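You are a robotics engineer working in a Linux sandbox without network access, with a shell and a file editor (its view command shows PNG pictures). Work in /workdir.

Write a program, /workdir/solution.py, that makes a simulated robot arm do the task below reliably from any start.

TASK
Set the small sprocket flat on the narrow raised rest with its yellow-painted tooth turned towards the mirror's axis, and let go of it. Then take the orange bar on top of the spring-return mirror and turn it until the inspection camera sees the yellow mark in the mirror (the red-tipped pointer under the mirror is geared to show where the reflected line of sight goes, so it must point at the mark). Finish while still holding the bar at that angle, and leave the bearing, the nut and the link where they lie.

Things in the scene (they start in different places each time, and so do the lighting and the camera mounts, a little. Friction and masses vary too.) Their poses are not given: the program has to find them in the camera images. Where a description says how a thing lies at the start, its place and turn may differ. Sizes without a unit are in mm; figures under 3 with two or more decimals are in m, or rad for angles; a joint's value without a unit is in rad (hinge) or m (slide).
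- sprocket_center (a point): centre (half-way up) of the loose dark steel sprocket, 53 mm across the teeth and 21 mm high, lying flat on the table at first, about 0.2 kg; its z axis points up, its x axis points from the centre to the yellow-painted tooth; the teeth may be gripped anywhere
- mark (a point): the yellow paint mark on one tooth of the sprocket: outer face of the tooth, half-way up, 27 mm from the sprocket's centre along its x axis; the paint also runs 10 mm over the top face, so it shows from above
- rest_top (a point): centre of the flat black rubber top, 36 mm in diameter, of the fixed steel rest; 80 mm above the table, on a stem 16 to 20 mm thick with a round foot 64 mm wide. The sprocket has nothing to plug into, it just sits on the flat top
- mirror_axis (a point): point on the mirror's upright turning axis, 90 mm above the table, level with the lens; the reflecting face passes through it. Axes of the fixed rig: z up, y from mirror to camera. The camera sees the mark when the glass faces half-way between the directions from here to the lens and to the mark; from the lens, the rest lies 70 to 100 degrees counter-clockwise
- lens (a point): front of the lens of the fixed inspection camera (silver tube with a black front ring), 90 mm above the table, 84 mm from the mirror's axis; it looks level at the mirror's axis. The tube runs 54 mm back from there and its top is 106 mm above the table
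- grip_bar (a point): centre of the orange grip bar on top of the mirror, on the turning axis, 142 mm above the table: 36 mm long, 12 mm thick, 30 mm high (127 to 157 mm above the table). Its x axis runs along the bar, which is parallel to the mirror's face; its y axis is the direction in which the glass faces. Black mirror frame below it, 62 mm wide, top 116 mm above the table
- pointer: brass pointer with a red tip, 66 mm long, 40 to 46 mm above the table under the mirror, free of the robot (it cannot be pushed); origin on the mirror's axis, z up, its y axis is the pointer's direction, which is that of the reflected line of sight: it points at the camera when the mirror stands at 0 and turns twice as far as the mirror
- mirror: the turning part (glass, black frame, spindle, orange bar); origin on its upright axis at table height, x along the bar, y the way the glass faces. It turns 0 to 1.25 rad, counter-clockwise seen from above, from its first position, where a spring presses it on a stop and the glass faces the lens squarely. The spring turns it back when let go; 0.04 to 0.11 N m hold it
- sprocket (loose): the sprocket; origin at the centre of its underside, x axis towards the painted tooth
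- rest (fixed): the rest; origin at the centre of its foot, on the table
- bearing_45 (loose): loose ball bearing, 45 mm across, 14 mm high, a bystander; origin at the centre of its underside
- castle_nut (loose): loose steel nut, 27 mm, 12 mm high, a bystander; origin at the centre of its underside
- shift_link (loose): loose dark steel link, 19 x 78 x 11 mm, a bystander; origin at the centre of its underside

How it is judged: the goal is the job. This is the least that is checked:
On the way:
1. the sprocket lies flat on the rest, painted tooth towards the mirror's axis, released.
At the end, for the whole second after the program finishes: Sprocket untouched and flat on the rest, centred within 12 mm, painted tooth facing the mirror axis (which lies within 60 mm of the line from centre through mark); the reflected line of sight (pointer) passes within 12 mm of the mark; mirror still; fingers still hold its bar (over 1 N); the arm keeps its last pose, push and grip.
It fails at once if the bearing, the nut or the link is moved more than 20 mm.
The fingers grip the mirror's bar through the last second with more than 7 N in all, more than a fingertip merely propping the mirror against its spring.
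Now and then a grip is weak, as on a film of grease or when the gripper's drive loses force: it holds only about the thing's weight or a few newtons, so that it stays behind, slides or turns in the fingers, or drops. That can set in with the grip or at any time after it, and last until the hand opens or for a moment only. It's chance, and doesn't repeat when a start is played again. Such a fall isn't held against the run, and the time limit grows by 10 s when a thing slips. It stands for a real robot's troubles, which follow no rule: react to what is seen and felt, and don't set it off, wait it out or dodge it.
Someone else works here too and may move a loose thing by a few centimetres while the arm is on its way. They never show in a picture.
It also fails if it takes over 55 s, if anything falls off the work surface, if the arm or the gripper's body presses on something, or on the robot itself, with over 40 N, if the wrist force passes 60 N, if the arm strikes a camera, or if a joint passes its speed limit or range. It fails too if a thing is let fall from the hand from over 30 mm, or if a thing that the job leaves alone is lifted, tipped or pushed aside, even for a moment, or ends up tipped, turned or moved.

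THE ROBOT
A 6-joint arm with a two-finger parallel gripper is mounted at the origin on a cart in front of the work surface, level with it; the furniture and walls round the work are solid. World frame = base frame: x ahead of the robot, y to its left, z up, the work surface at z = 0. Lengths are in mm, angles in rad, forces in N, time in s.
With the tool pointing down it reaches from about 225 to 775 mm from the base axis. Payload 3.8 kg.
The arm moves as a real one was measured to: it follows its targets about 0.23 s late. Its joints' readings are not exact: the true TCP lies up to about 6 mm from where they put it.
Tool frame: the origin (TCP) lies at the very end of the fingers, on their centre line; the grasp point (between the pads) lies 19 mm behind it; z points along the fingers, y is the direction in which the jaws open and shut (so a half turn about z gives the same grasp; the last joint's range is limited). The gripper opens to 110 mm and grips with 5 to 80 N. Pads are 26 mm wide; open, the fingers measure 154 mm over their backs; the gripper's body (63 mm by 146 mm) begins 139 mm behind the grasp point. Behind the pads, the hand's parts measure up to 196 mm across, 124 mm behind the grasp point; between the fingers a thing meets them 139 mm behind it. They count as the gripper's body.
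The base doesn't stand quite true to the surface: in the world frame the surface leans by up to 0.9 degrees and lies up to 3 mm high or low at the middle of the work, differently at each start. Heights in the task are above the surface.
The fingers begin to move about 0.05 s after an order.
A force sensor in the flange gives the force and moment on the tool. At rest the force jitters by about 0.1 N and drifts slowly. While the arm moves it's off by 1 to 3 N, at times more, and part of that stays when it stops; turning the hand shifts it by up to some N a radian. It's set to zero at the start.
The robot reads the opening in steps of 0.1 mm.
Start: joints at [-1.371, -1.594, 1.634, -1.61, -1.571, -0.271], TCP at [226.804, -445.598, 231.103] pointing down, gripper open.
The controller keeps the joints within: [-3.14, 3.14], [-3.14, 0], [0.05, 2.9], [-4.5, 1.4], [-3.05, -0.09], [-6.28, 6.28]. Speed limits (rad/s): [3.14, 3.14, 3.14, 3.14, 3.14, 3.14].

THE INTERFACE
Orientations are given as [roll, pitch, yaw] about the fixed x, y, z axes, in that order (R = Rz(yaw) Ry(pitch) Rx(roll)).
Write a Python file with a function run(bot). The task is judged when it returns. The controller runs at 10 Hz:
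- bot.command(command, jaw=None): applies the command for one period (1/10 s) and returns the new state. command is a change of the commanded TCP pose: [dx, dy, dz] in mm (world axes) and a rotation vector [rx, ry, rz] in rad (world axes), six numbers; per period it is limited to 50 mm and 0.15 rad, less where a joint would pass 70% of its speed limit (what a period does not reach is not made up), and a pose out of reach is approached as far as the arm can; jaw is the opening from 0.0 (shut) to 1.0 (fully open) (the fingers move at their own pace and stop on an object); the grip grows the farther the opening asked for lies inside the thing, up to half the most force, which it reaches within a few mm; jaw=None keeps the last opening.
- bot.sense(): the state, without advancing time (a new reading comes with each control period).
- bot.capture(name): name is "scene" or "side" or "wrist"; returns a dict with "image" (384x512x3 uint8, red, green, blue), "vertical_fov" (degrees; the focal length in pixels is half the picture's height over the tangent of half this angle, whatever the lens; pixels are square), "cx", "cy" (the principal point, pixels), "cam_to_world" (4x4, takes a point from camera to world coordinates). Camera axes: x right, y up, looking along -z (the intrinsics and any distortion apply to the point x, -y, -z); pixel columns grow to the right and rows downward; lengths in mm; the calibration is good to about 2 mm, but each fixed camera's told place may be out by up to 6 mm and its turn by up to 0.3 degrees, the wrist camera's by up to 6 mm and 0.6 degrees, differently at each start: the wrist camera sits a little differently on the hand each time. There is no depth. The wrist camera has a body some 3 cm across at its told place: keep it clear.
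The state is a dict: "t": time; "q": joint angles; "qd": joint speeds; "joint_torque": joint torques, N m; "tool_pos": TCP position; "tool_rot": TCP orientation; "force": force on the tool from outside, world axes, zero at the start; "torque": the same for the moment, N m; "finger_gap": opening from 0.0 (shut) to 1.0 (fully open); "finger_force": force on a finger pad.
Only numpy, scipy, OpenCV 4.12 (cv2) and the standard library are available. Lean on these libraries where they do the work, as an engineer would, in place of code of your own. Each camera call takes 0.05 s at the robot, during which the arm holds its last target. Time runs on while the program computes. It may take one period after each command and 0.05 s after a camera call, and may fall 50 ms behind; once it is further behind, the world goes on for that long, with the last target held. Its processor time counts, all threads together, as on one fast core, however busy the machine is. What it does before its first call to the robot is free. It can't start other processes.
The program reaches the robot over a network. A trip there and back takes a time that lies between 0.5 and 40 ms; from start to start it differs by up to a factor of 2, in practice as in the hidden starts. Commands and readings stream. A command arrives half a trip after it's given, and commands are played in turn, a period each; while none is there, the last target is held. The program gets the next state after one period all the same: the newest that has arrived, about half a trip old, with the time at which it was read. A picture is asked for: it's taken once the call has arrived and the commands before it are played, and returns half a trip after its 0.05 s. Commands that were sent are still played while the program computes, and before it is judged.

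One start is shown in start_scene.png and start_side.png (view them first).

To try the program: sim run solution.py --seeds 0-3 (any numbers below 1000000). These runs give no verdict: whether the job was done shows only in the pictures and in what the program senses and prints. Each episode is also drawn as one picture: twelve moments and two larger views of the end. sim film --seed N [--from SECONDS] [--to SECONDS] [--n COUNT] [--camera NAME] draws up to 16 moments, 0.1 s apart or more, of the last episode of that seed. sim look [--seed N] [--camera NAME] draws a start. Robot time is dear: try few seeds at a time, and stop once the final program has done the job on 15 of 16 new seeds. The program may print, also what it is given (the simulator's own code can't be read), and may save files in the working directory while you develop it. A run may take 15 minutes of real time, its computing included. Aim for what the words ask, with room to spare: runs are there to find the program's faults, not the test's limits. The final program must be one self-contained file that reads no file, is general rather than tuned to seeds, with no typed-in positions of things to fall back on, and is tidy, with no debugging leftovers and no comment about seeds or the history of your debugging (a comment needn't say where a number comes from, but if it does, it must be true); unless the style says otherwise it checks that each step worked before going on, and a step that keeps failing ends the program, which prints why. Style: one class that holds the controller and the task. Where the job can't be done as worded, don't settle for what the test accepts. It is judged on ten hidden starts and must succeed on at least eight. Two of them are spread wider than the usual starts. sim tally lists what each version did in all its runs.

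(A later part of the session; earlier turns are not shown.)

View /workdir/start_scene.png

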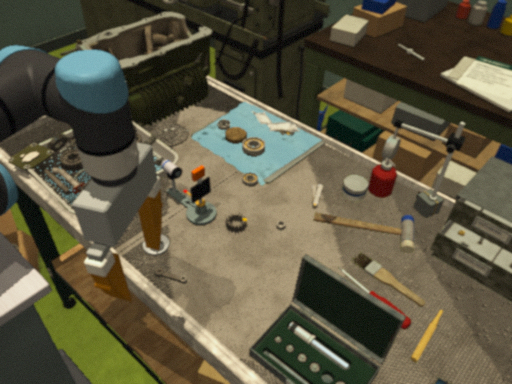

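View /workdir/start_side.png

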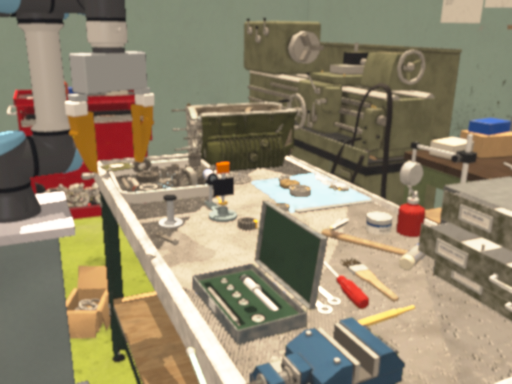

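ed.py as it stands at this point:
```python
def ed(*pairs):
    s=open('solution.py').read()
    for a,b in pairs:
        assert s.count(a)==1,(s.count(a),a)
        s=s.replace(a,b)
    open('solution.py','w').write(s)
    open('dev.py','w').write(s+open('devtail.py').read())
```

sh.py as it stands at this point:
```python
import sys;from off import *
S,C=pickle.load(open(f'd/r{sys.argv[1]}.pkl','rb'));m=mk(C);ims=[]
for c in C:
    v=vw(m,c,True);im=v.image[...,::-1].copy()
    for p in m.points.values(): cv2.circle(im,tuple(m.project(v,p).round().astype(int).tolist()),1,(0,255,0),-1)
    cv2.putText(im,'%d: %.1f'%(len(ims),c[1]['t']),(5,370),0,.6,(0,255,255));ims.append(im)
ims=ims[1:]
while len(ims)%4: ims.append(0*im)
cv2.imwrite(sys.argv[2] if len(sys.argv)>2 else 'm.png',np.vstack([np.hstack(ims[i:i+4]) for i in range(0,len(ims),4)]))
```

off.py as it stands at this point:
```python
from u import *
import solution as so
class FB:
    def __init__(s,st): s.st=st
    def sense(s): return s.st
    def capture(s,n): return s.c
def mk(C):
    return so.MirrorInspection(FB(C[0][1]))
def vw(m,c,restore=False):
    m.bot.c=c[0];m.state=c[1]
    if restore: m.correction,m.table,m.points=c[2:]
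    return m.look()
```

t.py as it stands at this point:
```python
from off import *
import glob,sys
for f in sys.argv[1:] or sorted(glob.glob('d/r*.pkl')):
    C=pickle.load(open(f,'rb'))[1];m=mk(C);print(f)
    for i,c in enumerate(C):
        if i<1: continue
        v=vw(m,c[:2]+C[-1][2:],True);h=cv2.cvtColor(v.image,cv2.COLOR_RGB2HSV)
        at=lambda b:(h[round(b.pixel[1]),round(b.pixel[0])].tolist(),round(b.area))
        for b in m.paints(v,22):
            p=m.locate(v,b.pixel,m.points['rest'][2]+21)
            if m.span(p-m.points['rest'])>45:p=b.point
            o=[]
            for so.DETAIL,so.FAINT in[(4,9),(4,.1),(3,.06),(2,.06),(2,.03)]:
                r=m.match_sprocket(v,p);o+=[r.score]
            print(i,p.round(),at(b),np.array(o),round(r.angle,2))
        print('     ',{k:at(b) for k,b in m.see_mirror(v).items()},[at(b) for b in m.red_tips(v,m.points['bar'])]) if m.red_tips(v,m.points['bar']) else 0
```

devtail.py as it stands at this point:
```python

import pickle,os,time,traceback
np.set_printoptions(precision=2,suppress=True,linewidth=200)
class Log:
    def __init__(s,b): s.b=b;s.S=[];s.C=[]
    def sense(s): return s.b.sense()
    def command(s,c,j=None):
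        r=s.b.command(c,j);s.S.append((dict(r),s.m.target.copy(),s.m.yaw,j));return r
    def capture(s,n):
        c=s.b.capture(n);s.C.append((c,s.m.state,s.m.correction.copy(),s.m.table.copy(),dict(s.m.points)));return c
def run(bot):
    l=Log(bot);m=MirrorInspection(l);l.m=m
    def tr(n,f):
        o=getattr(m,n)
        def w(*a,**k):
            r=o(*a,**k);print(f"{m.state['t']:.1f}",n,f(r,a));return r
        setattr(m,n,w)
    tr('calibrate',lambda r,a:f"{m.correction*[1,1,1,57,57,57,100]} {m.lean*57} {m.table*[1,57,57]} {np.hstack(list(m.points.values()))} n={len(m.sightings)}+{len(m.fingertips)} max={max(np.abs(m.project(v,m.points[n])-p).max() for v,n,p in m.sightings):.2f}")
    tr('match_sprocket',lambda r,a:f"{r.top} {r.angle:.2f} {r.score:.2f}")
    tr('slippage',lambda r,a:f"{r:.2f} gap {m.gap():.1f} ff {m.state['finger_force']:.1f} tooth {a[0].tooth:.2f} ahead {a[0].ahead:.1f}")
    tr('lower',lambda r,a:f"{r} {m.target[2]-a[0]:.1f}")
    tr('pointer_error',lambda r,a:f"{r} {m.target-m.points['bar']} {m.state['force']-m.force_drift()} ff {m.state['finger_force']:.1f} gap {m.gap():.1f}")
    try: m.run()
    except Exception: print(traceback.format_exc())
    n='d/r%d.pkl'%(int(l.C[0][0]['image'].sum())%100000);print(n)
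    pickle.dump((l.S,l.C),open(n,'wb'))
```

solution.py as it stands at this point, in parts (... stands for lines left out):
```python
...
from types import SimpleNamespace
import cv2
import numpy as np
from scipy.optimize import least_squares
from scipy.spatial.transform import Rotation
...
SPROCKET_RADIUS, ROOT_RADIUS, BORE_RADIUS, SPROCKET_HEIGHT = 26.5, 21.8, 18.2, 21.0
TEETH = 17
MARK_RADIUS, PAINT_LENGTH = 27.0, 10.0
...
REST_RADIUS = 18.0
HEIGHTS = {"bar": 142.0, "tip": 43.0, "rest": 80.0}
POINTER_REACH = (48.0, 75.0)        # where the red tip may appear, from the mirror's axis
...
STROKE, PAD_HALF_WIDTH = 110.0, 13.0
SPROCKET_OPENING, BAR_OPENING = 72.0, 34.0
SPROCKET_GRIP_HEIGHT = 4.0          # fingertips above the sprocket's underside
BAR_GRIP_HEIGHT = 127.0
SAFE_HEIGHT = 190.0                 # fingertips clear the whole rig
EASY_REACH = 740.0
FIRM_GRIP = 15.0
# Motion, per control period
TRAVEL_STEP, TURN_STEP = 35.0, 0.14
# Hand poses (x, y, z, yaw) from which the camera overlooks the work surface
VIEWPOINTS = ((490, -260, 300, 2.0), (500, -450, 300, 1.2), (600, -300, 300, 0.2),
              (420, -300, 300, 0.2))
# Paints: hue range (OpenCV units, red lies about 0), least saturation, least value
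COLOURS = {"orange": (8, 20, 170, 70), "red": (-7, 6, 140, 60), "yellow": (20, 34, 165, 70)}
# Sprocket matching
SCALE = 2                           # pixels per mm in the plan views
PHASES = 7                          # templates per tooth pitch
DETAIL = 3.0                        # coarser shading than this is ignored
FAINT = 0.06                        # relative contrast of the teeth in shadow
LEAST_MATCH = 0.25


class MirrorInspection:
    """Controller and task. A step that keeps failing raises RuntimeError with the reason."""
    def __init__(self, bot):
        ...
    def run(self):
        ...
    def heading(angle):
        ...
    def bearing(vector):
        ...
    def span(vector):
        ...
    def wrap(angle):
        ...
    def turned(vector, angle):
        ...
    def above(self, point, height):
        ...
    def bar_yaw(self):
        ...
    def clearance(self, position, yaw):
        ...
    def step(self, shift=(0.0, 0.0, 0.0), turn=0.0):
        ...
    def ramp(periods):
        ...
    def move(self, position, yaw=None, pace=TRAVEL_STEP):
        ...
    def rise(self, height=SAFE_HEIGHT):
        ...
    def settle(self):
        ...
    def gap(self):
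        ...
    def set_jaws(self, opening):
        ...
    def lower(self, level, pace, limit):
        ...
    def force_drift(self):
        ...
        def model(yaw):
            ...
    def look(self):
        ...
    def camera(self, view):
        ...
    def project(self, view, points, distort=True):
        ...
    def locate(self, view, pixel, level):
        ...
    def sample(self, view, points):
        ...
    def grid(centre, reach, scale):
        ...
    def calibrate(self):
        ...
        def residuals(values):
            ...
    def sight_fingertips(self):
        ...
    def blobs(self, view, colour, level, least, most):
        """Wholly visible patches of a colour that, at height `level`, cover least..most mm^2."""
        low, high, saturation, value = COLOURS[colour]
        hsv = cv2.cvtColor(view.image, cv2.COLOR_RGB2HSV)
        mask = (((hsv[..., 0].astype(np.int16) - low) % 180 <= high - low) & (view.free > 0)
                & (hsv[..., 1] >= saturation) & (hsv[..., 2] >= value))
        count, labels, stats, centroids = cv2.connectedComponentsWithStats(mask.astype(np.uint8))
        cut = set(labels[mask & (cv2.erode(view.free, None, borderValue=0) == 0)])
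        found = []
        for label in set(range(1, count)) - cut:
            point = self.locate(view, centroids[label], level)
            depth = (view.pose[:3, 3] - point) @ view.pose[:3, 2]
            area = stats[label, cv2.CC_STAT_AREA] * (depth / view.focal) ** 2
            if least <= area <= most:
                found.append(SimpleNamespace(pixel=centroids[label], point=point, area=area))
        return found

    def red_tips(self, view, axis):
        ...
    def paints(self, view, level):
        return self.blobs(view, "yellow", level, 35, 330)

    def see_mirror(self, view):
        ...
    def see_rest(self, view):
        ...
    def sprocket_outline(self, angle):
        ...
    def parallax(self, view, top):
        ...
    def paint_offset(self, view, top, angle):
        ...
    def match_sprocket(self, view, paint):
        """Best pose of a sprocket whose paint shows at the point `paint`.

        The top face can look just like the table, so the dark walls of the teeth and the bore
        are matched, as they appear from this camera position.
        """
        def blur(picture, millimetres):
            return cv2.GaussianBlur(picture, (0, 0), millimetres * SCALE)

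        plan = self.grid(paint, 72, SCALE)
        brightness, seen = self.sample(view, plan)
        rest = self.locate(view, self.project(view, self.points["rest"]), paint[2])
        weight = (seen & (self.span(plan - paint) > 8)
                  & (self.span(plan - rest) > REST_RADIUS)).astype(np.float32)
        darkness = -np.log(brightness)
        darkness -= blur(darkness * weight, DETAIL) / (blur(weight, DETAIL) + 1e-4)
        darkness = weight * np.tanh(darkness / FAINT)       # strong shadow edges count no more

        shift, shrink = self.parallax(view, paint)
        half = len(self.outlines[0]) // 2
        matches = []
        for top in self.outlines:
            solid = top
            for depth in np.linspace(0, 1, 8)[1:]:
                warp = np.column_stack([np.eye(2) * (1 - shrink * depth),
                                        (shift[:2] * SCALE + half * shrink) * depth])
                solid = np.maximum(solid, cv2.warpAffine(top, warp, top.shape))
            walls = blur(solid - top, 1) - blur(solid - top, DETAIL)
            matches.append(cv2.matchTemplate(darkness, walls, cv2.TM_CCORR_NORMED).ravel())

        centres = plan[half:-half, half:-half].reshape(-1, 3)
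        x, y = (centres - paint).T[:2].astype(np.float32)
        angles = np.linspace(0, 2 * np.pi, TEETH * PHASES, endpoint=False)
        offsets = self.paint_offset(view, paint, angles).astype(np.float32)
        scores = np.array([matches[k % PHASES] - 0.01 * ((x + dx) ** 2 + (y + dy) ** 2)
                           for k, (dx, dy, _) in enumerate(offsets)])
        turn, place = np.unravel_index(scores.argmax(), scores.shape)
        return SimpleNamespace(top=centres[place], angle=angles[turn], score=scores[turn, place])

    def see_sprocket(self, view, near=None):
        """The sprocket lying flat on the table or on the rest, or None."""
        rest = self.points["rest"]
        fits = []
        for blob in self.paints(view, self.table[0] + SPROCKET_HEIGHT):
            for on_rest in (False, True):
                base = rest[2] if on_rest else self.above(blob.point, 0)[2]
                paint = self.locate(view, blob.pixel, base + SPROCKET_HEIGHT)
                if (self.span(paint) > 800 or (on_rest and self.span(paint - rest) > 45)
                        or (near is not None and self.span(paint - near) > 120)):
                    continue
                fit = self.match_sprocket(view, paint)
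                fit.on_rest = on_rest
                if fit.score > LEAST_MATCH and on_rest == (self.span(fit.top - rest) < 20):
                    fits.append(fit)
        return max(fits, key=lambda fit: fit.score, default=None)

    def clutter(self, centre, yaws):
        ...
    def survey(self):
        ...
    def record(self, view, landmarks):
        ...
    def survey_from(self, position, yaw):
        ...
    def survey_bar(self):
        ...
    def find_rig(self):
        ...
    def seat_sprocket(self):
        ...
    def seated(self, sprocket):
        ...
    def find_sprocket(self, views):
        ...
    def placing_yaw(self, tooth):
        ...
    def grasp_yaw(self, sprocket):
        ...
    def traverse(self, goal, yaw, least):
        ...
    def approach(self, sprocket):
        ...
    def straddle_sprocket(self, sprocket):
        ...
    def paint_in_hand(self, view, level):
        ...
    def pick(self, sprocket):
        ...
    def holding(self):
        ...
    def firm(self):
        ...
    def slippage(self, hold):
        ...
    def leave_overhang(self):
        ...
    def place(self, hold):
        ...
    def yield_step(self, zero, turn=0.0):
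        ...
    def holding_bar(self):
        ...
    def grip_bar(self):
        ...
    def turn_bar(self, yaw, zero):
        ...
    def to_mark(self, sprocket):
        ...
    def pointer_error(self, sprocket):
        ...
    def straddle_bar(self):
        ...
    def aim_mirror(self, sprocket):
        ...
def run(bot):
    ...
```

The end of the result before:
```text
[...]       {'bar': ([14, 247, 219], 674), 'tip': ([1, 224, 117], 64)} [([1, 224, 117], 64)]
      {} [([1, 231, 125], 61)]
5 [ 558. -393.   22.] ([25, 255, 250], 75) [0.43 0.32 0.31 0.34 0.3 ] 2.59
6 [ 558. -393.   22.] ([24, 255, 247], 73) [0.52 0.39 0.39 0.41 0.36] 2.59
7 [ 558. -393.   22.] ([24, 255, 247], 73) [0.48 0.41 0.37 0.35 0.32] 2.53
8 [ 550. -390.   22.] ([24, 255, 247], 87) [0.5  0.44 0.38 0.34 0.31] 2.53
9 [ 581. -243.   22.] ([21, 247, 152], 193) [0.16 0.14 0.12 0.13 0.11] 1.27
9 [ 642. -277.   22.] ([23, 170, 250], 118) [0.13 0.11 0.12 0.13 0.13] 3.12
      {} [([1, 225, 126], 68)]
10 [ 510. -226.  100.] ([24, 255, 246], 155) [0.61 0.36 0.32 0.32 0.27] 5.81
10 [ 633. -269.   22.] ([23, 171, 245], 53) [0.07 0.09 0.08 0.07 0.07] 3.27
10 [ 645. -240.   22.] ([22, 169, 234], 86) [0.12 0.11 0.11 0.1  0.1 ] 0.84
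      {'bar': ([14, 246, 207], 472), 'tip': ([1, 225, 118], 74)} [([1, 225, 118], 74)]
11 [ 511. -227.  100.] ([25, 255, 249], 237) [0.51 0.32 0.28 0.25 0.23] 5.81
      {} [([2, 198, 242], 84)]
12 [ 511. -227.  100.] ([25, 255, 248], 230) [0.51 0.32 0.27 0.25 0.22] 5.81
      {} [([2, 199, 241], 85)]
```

```bash
cd /workdir; python3 - <<'E'
from ed import ed
s=open('solution.py').read()
def between(a,b): return s[s.index(a):s.index(b)]
ed((between("        darkness -= blur(","\n        shift, shrink = self.parallax(view, paint)"),"        darkness = weight * (darkness - blur(darkness * weight, DETAIL) / (blur(weight, DETAIL) + 1e-4))\n"),
(between("DETAIL = 3.0","\n\nclass"),"DETAIL = 4.0                        # coarser shading than this is ignored\nLEAST_MATCH = 0.2\n"),
(between("# Paints: hue","# Sprocket matching"),'''# Paints, as bands of (hue from, hue to, least saturation) in OpenCV units; red lies about 0
COLOURS = {"orange": ((7, 16, 160), (17, 24, 190)), "red": ((-7, 6, 140),),
           "yellow": ((18, 36, 165),)}
BRASS_SATURATION = 190              # brass stays below this, the yellow paint's core above
'''),
(between("        low, high, saturation, value =","        count, labels, stats, centroids"),'''        hue, saturation, value = cv2.split(cv2.cvtColor(view.image, cv2.COLOR_RGB2HSV))
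        mask = (view.free > 0) & (value >= 55) & np.any(
            [((hue.astype(np.int16) - low) % 180 <= high - low) & (saturation >= vivid)
             for low, high, vivid in COLOURS[colour]], axis=0)
'''),
("""                found.append(SimpleNamespace(pixel=centroids[label], point=point, area=area))
""","""                found.append(SimpleNamespace(
                    pixel=centroids[label], point=point, area=area,
                    saturation=np.percentile(saturation[labels == label], 85)))
"""),
("""        return self.blobs(view, "yellow", level, 35, 330)
""",'''        """Yellow patches that are neither brass nor a highlight on the orange bar."""
        bar = self.points["bar"]
        return [blob for blob in self.blobs(view, "yellow", level, 30, 360)
                if blob.saturation > BRASS_SATURATION
                and self.span(self.locate(view, blob.pixel, bar[2] + 15) - bar) > 19]
'''),
("for on_rest in (False, True):","for on_rest in (False,) if self.rest_bare else (False, True):"),
("""                fit.on_rest = on_rest
""","""                fit.on_rest = on_rest
                if on_rest and self.span(fit.top - rest) < 8:
                    fit.score += 0.1        # a false match would hardly be centred on the rest
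"""),
)
E
sed -i "s/tr('match_sprocket',lambda r,a:f/tr('see_sprocket',lambda r,a:r and f/" devtail.py; cat solution.py devtail.py >dev.py; sim run dev.py --seeds 5-10 >o.txt; awk '/calibrate/{l=$0;next}/Done|Stopped/{print l}{print}' o.txt | grep -v 'sprocket None'
```

```text
seed 5: ran (27.82 s, 0.17 s of it while the program computed)
  peaks (forces smoothed over 0.04 s; joint_speed as a share of its limit): {'wrist_N': 16.81, 'joint_speed': 0.55}
  printed:
    7.0 see_sprocket [ 560.37 -355.48   20.74] 3.91 0.53
    7.0 see_sprocket [ 560.22 -356.     20.74] 3.91 0.61
    10.1 see_sprocket [ 560.35 -357.1    20.75] 3.91 0.62
    11.5 lower False 0.0
    12.4 lower True 10.4
    13.7 slippage 0.00 gap 48.7 ff 40.0 tooth -0.09 ahead -2.1
    16.8 slippage 0.39 gap 48.7 ff 40.0 tooth -0.09 ahead -2.1
    18.5 lower True 12.5
    21.0 see_sprocket [ 501.13 -207.04  101.1 ] 6.07 0.69
    Sprocket on the rest: 1.1 mm off centre, tooth 1 degrees off the mirror's axis.
    22.4 lower False 0.0
    25.5 pointer_error 0.06636576666839122 [  0.    -0.09 -15.48] [ 1.49 -3.07 -1.49] ff 40.0 gap 10.4
    26.4 pointer_error -0.005053668524692245 [  0.    -0.17 -15.48] [ 1.55 -2.67 -1.57] ff 40.0 gap 10.4
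    21.0 calibrate [-1.63 -4.11 -2.65 -0.04  0.06 -0.02 -0.96] [0.06 0.05] [ 2.54  0.38 -0.39] [ 668.45 -245.04  145.03  680.39 -184.05   45.18  500.06 -207.41   80.1 ] n=10+2 max=0.67
    Done: holding the bar, the pointer passes 0.7 mm from the mark.
    d/r88433.pkl
seed 6: ran (26.72 s, 0.17 s of it while the program computed)
  peaks (forces smoothed over 0.04 s; joint_speed as a share of its limit): {'wrist_N': 17.92, 'joint_speed': 0.46}
  printed:
    6.8 see_sprocket [ 487.68 -483.92   23.74] 1.64 0.71
    6.8 see_sprocket [ 487.88 -484.31   23.75] 1.64 0.72
    9.5 see_sprocket [ 486.61 -484.26   23.72] 1.64 0.64
    10.9 lower False 0.0
    11.7 lower True 11.7
    13.0 slippage 0.05 gap 48.7 ff 40.0 tooth 0.09 ahead -2.6
    15.6 slippage 0.09 gap 48.7 ff 40.0 tooth 0.09 ahead -2.6
    17.3 lower True 12.5
    19.8 see_sprocket [ 421.28 -337.59  104.21] 0.11 0.75
    Sprocket on the rest: 0.8 mm off centre, tooth 0 degrees off the mirror's axis.
    21.2 lower False 0.0
    24.4 pointer_error 0.02608826103845674 [  0.02  -0.29 -15.8 ] [ 2.57 -3.91 -1.2 ] ff 40.7 gap 10.0
    25.2 pointer_error -0.005247123248023122 [  0.02  -0.39 -15.8 ] [ 2.16 -3.07 -0.68] ff 40.7 gap 10.0
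    19.8 calibrate [-1.77  1.59 -7.29  0.13 -0.05 -0.42 -1.17] [0.01 0.14] [ 7.06  0.72 -0.33] [ 589.14 -319.89  149.86  583.35 -259.82   49.72  420.99 -338.31   83.21] n=11+2 max=0.41
    Done: holding the bar, the pointer passes 0.7 mm from the mark.
    d/r63079.pkl
seed 7: ran (28.77 s, 0.24 s of it while the program computed)
  peaks (forces smoothed over 0.04 s; joint_speed as a share of its limit): {'wrist_N': 18.45, 'joint_speed': 0.51}
  printed:
    7.2 see_sprocket [ 423.97 -346.96   22.52] 3.70 0.62
    7.2 see_sprocket [ 424.57 -347.43   22.55] 3.70 0.68
    7.2 see_sprocket [ 423.97 -346.51   22.53] 3.70 0.64
    10.9 see_sprocket [ 422.85 -348.56   22.54] 3.70 0.52
    12.2 lower False 0.0
    13.2 lower True 9.1
    14.6 slippage 0.17 gap 48.7 ff 40.0 tooth 0.65 ahead -0.9
    17.6 slippage 0.61 gap 48.7 ff 40.0 tooth 0.65 ahead -0.9
    19.3 lower True 12.3
    22.0 see_sprocket [ 445.84 -219.69  102.25] 5.86 0.65
    Sprocket on the rest: 0.2 mm off centre, tooth 1 degrees off the mirror's axis.
    23.4 lower False 0.0
    26.4 pointer_error 0.06330708493821158 [  0.    -0.19 -15.84] [ 0.36 -2.83 -1.35] ff 40.0 gap 10.3
    27.3 pointer_error -0.003903292181691498 [  0.    -0.25 -15.84] [ 0.87 -3.   -1.44] ff 40.0 gap 10.3
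    22.0 calibrate [ 2.18 -0.12 -3.97  0.34  0.26 -0.57  0.73] [0.07 0.09] [ 4.57  0.53 -0.35] [ 596.34 -290.62  147.41  610.34 -230.22   47.54  445.91 -219.87   81.25] n=11+2 max=0.43
    Done: holding the bar, the pointer passes 0.5 mm from the mark.
    d/r69913.pkl
seed 8: ran (25.19 s, 0.22 s of it while the program computed)
  peaks (forces smoothed over 0.04 s; joint_speed as a share of its limit): {'wrist_N': 19.71, 'joint_speed': 0.47}; upsets: ['sprocket was moved 16 mm at 6.5 s']
  printed:
    6.8 see_sprocket [ 482.84 -404.12   22.47] 5.44 0.70
    6.8 see_sprocket [ 472.23 -416.4    22.38] 5.44 0.72
    6.8 see_sprocket [ 472.79 -417.07   22.38] 5.44 0.70
    9.0 see_sprocket [ 482.83 -405.27   22.47] 5.44 0.64
    10.4 lower False 0.0
    11.3 lower True 10.2
    12.7 slippage 0.11 gap 48.7 ff 40.0 tooth -0.09 ahead -2.0
    14.7 slippage 0.49 gap 48.7 ff 40.0 tooth -0.09 ahead -2.0
    16.7 lower True 9.9
    19.2 see_sprocket [ 483.58 -285.37  103.33] 0.00 0.67
    Sprocket on the rest: 0.2 mm off centre, tooth 1 degrees off the mirror's axis.
    20.6 lower False 0.0
    23.7 pointer_error 0.02107294398045978 [  0.    -0.   -15.54] [-0.39 -0.36  0.28] ff 40.4 gap 10.0
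    19.2 calibrate [ 1.65  0.09 -2.48  0.29  0.19  0.05 -0.9 ] [-0.02  0.02] [ 4.62  0.35 -0.18] [ 623.77 -288.3   147.16  622.68 -227.78   47.67  483.43 -285.27   82.33] n=12+2 max=0.71
    Done: holding the bar, the pointer passes 2.4 mm from the mark.
    d/r42059.pkl
seed 9: ran (7.7 s)
  peaks (forces smoothed over 0.04 s; joint_speed as a share of its limit): {'wrist_N': 1.24, 'joint_speed': 0.5}
  printed:
    19.2 calibrate [ 1.65  0.09 -2.48  0.29  0.19  0.05 -0.9 ] [-0.02  0.02] [ 4.62  0.35 -0.18] [ 623.77 -288.3   147.16  622.68 -227.78   47.67  483.43 -285.27   82.33] n=12+2 max=0.71
    Stopped: the mirror was not found.
    d/r65085.pkl
seed 10: ran (28.95 s, 0.17 s of it while the program computed)
  peaks (forces smoothed over 0.04 s; joint_speed as a share of its limit): {'wrist_N': 21.39, 'joint_speed': 0.44}
  printed:
    7.2 see_sprocket [ 461.83 -495.1    25.23] 3.01 0.61
    7.2 see_sprocket [ 461.84 -495.39   25.23] 3.01 0.72
    11.2 see_sprocket [ 461.16 -497.14   25.23] 3.06 0.52
    12.6 lower False 0.0
    13.6 lower True 9.2
    14.9 slippage 0.14 gap 48.7 ff 40.0 tooth -0.04 ahead -1.9
    18.6 slippage 0.29 gap 48.7 ff 40.0 tooth -0.04 ahead -1.9
    20.3 lower True 11.7
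    22.8 see_sprocket [ 390.21 -295.48  104.38] 6.07 0.65
    Sprocket on the rest: 0.5 mm off centre, tooth 2 degrees off the mirror's axis.
    24.3 lower False 0.0
    27.5 pointer_error 0.02110503884889603 [  0.    -0.62 -15.96] [ 0.8  -3.44 -1.22] ff 40.0 gap 10.3
    22.8 calibrate [ 3.21  2.47  0.16  0.04 -0.2  -0.44 -0.79] [0.02 0.14] [ 5.59  0.41 -0.35] [ 542.19 -321.61  148.55  556.09 -262.58   48.15  389.76 -295.58   83.38] n=11+2 max=0.58
    Done: holding the bar, the pointer passes 2.7 mm from the mark.
    d/r93897.pkl
seed 5 drawn, picture: /workdir/pics/film_14_5.png
seed 6 drawn, picture: /workdir/pics/film_14_6.png
seed 7 drawn, picture: /workdir/pics/film_14_7.png
seed 8 drawn, picture: /workdir/pics/film_14_8.png
seed 9 drawn, picture: /workdir/pics/film_14_9.png
seed 10 drawn, picture: /workdir/pics/film_14_10.png
6 run
```

```bash
cd /workdir; python3 sh.py 65085; python3 sh.py 69913 m2.png; python3 - <<'E'
from off import *
C=pickle.load(open('d/r65085.pkl','rb'))[1];m=mk(C)
for c in C[:3]:
    v=vw(m,c);h=cv2.cvtColor(v.image,cv2.COLOR_RGB2HSV)
    for col,z in(('orange',142),('red',43),('yellow',21)):
        print(col,[(b.pixel.round(),round(b.area),b.saturation,h[round(b.pixel[1]),round(b.pixel[0])].tolist()) for b in m.blobs(v,col,z,15,3000)])
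E
```

View /workdir/m.png

View /workdir/m2.png

```text
orange []
red []
yellow [(array([ 52., 132.]), 91, np.float64(209.45), [26, 213, 233])]
orange [(array([145., 129.]), 231, np.float64(183.39999999999998), [18, 174, 224])]
red [(array([158., 161.]), 59, np.float64(183.3), [2, 185, 222])]
yellow [(array([254., 104.]), 37, np.float64(198.4), [28, 201, 223]), (array([145., 130.]), 190, np.float64(178.3), [18, 176, 224])]
orange []
red []
yellow [(array([256., 222.]), 67, np.float64(199.9), [26, 204, 220]), (array([218., 287.]), 17, np.float64(168.0), [20, 168, 190])]
```

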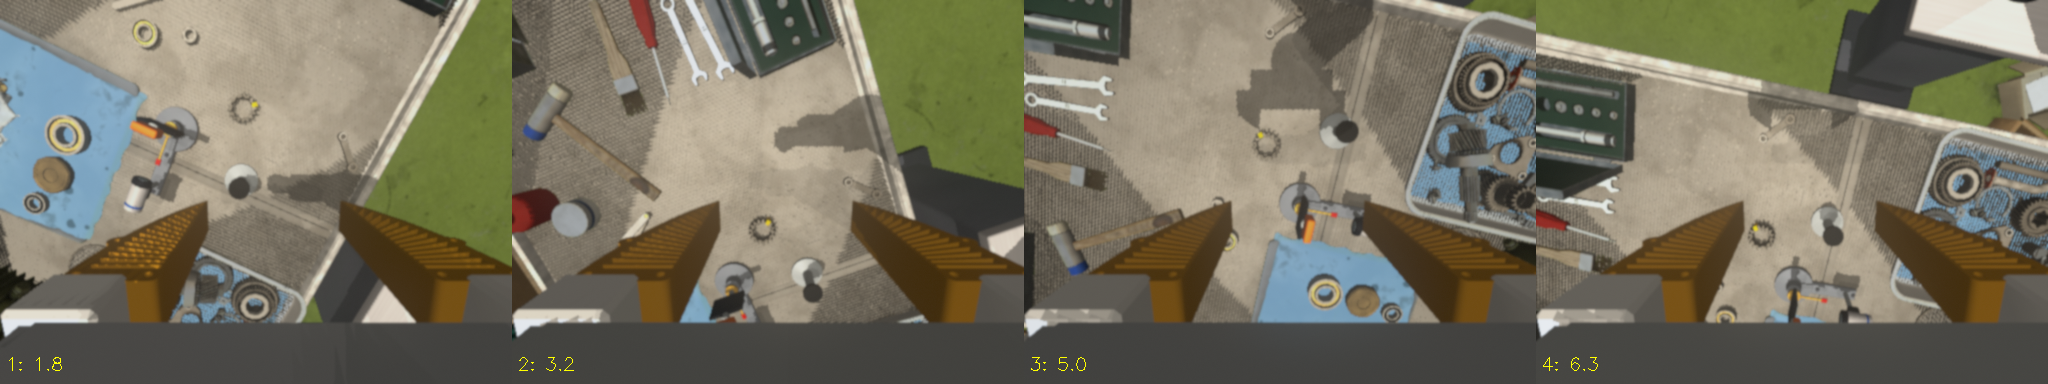

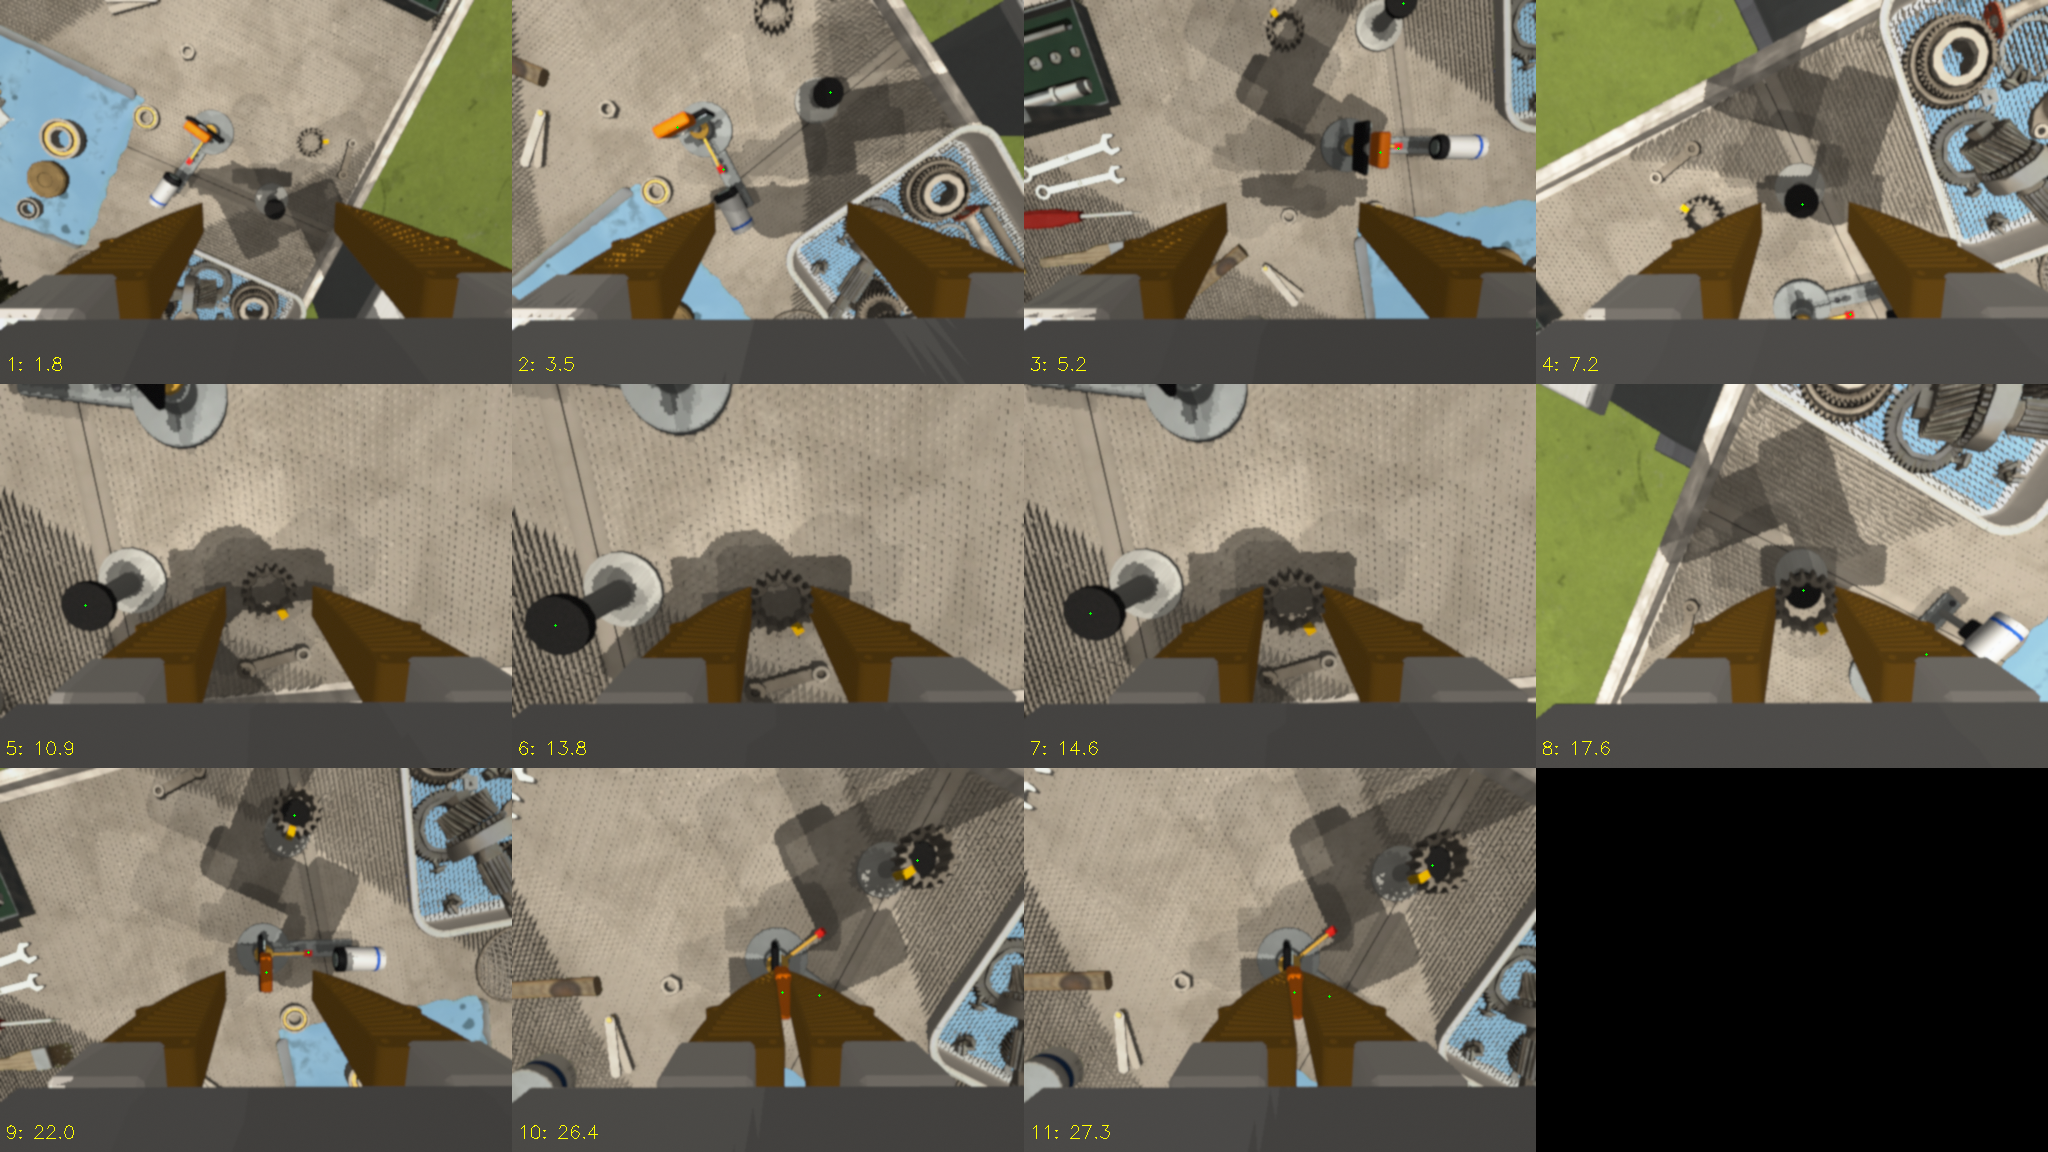

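```bash
cd /workdir; mkdir -p lk; for s in $(seq 20 49); do p=$(sim look --seed $s --camera wrist | awk '{print $2}'); cp $p lk/$s.png; done; cat > t.py <<'E'
from off import *
import glob
def ref(im):
    h=cv2.cvtColor(im,cv2.COLOR_RGB2HSV);f=np.vstack([h[245:265,145:175].reshape(-1,3),h[245:265,375:410].reshape(-1,3)])
    return np.median(f,0),np.median(im[350:,150:350].reshape(-1,3),0),h
for f in sorted(glob.glob('d/r*.pkl')):
    C=pickle.load(open(f,'rb'))[1];m=mk(C);v=vw(m,C[1][:2]+C[-1][2:],True);a,b,h=ref(v.image)
    u=m.project(v,m.points['bar']+(0,0,15)) if m.points else (145,130)
    ys=(h[...,0]>20)&(h[...,0]<33)&(v.free>0)&(h[...,2]>110);ys[:,400:]=0
    print(f,ref(C[0][0]['image'])[0],a,b,'bar',h[round(u[1]),round(u[0])],'y',np.sort(h[ys][:,1])[[-5,-20,-60]])
ims=[]
for f in sorted(glob.glob('lk/*')):
    im=cv2.imread(f);ims.append(cv2.resize(im,(340,255),interpolation=cv2.INTER_AREA));a,b,h=ref(im[...,::-1].copy());h=h[:215,:180]
    ys=h[(h[...,0]>17)&(h[...,0]<35)&(h[...,2]>100)];print(f,a,b,ys[np.argsort(ys[:,1])[-6]])
cv2.imwrite('m.png',np.vstack([np.hstack(ims[i:i+6]) for i in range(0,30,6)]))
E
python3 t.py
```

View /workdir/m.png

```text
d/r13734.pkl [ 19. 200.  75.] [ 18. 194.  69.] [73. 73. 70.] bar [ 18 234 235] y [222 185 131]
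d/r19532.pkl [ 18.  211.  131.5] [ 18. 210. 125.] [111. 106.  98.] bar [ 15 211 249] y [214 182 146]
d/r21440.pkl [ 19. 200.  99.] [ 18. 202.  93.] [89. 89. 85.] bar [ 19 208 255] y [255 222 162]
d/r42059.pkl [ 18. 213.  98.] [ 18. 215.  89.] [83. 80. 72.] bar [ 21 232 241] y [251 238 227]
d/r47695.pkl [ 19. 202.  96.] [ 19. 203.  94.] [85. 86. 83.] bar [ 16 230 251] y [255 204 134]
d/r48688.pkl [ 18. 209.  98.] [ 18. 211.  93.] [72. 72. 69.] bar [ 17 238 248] y [231 174 149]
d/r63079.pkl [ 19. 216.  73.] [ 19. 220.  63.] [69. 69. 66.] bar [ 20 214 211] y [255 221 160]
d/r65085.pkl [ 19. 202.  79.] [ 18. 189.  73.] [72. 71. 69.] bar [ 18 176 224] y [193 154 133]
d/r69913.pkl [ 19. 208.  71.] [ 19. 211.  67.] [66. 64. 62.] bar [ 19 223 239] y [238 178 140]
d/r88433.pkl [ 18. 205.  75.] [ 18. 207.  69.] [69. 67. 63.] bar [ 20 228 246] y [225 192 164]
d/r93897.pkl [ 19. 213. 109.] [ 19. 215. 102.] [87. 85. 78.] bar [ 15 230 245] y [255 198 153]
lk/20.png [ 19. 203. 146.] [133. 133. 126.] [ 25 253 242]
lk/21.png [ 19. 209.  79.] [105. 104. 100.] [ 27 255 250]
lk/22.png [ 19. 214.  93.] [81. 80. 75.] [ 28 255 233]
lk/23.png [ 18. 209. 118.] [92. 89. 82.] [ 24 255 245]
lk/24.png [ 18. 208.  60.] [82. 82. 79.] [ 30 255 239]
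lk/25.png [ 19. 215. 150.] [115. 112. 107.] [ 24 255 244]
lk/26.png [ 19. 207. 121.] [94. 94. 93.] [ 27 255 253]
lk/27.png [ 18. 210.  88.] [108. 107. 105.] [ 22 255 160]
lk/28.png [ 19. 205.  77.] [100. 102. 102.] [ 26 255 248]
lk/29.png [ 18. 213.  99.] [82. 81. 76.] [ 22 255 235]
lk/30.png [ 19.  209.  160.5] [129. 131. 130.] [ 25 255 241]
lk/31.png [ 18. 215.  74.] [91. 90. 83.] [ 28 255 216]
lk/32.png [ 19. 207.  72.] [76. 78. 76.] [ 29 255 250]
lk/33.png [ 19. 213.  63.] [107. 109. 108.] [ 30 255 237]
lk/34.png [ 18. 216. 122.] [103. 100.  93.] [ 29 255 247]
lk/35.png [ 18. 210.  96.] [74. 72. 68.] [ 27 255 245]
lk/36.png [ 18.  211.   83.5] [97. 95. 88.] [ 18 214 131]
lk/37.png [ 19. 213.  81.] [72. 72. 69.] [ 24 255 213]
lk/38.png [ 19. 197. 108.] [75. 76. 72.] [ 28 228 249]
lk/39.png [ 19. 210.  81.] [90. 88. 83.] [ 28 255 245]
lk/40.png [ 19. 206.  89.] [86. 86. 81.] [ 25 255 230]
lk/41.png [ 19. 200.  94.] [91. 92. 88.] [ 26 255 251]
lk/42.png [ 19. 197.  86.] [90. 90. 88.] [ 28 240 247]
lk/43.png [ 18. 217.  73.] [76. 74. 67.] [ 29 255 231]
lk/44.png [ 18. 215. 124.] [121. 118. 110.] [ 24 255 242]
lk/45.png [ 19. 207. 111.] [88. 89. 83.] [ 25 255 244]
lk/46.png [ 19. 202.  71.] [78. 76. 71.] [ 27 233 245]
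lk/47.png [ 19. 203.  92.] [96. 97. 97.] [ 27 255 252]
lk/48.png [ 18. 213.  78.] [91. 88. 82.] [ 25 255 218]
lk/49.png [ 20. 194.  80.] [81. 82. 80.] [ 28 236 252]
```

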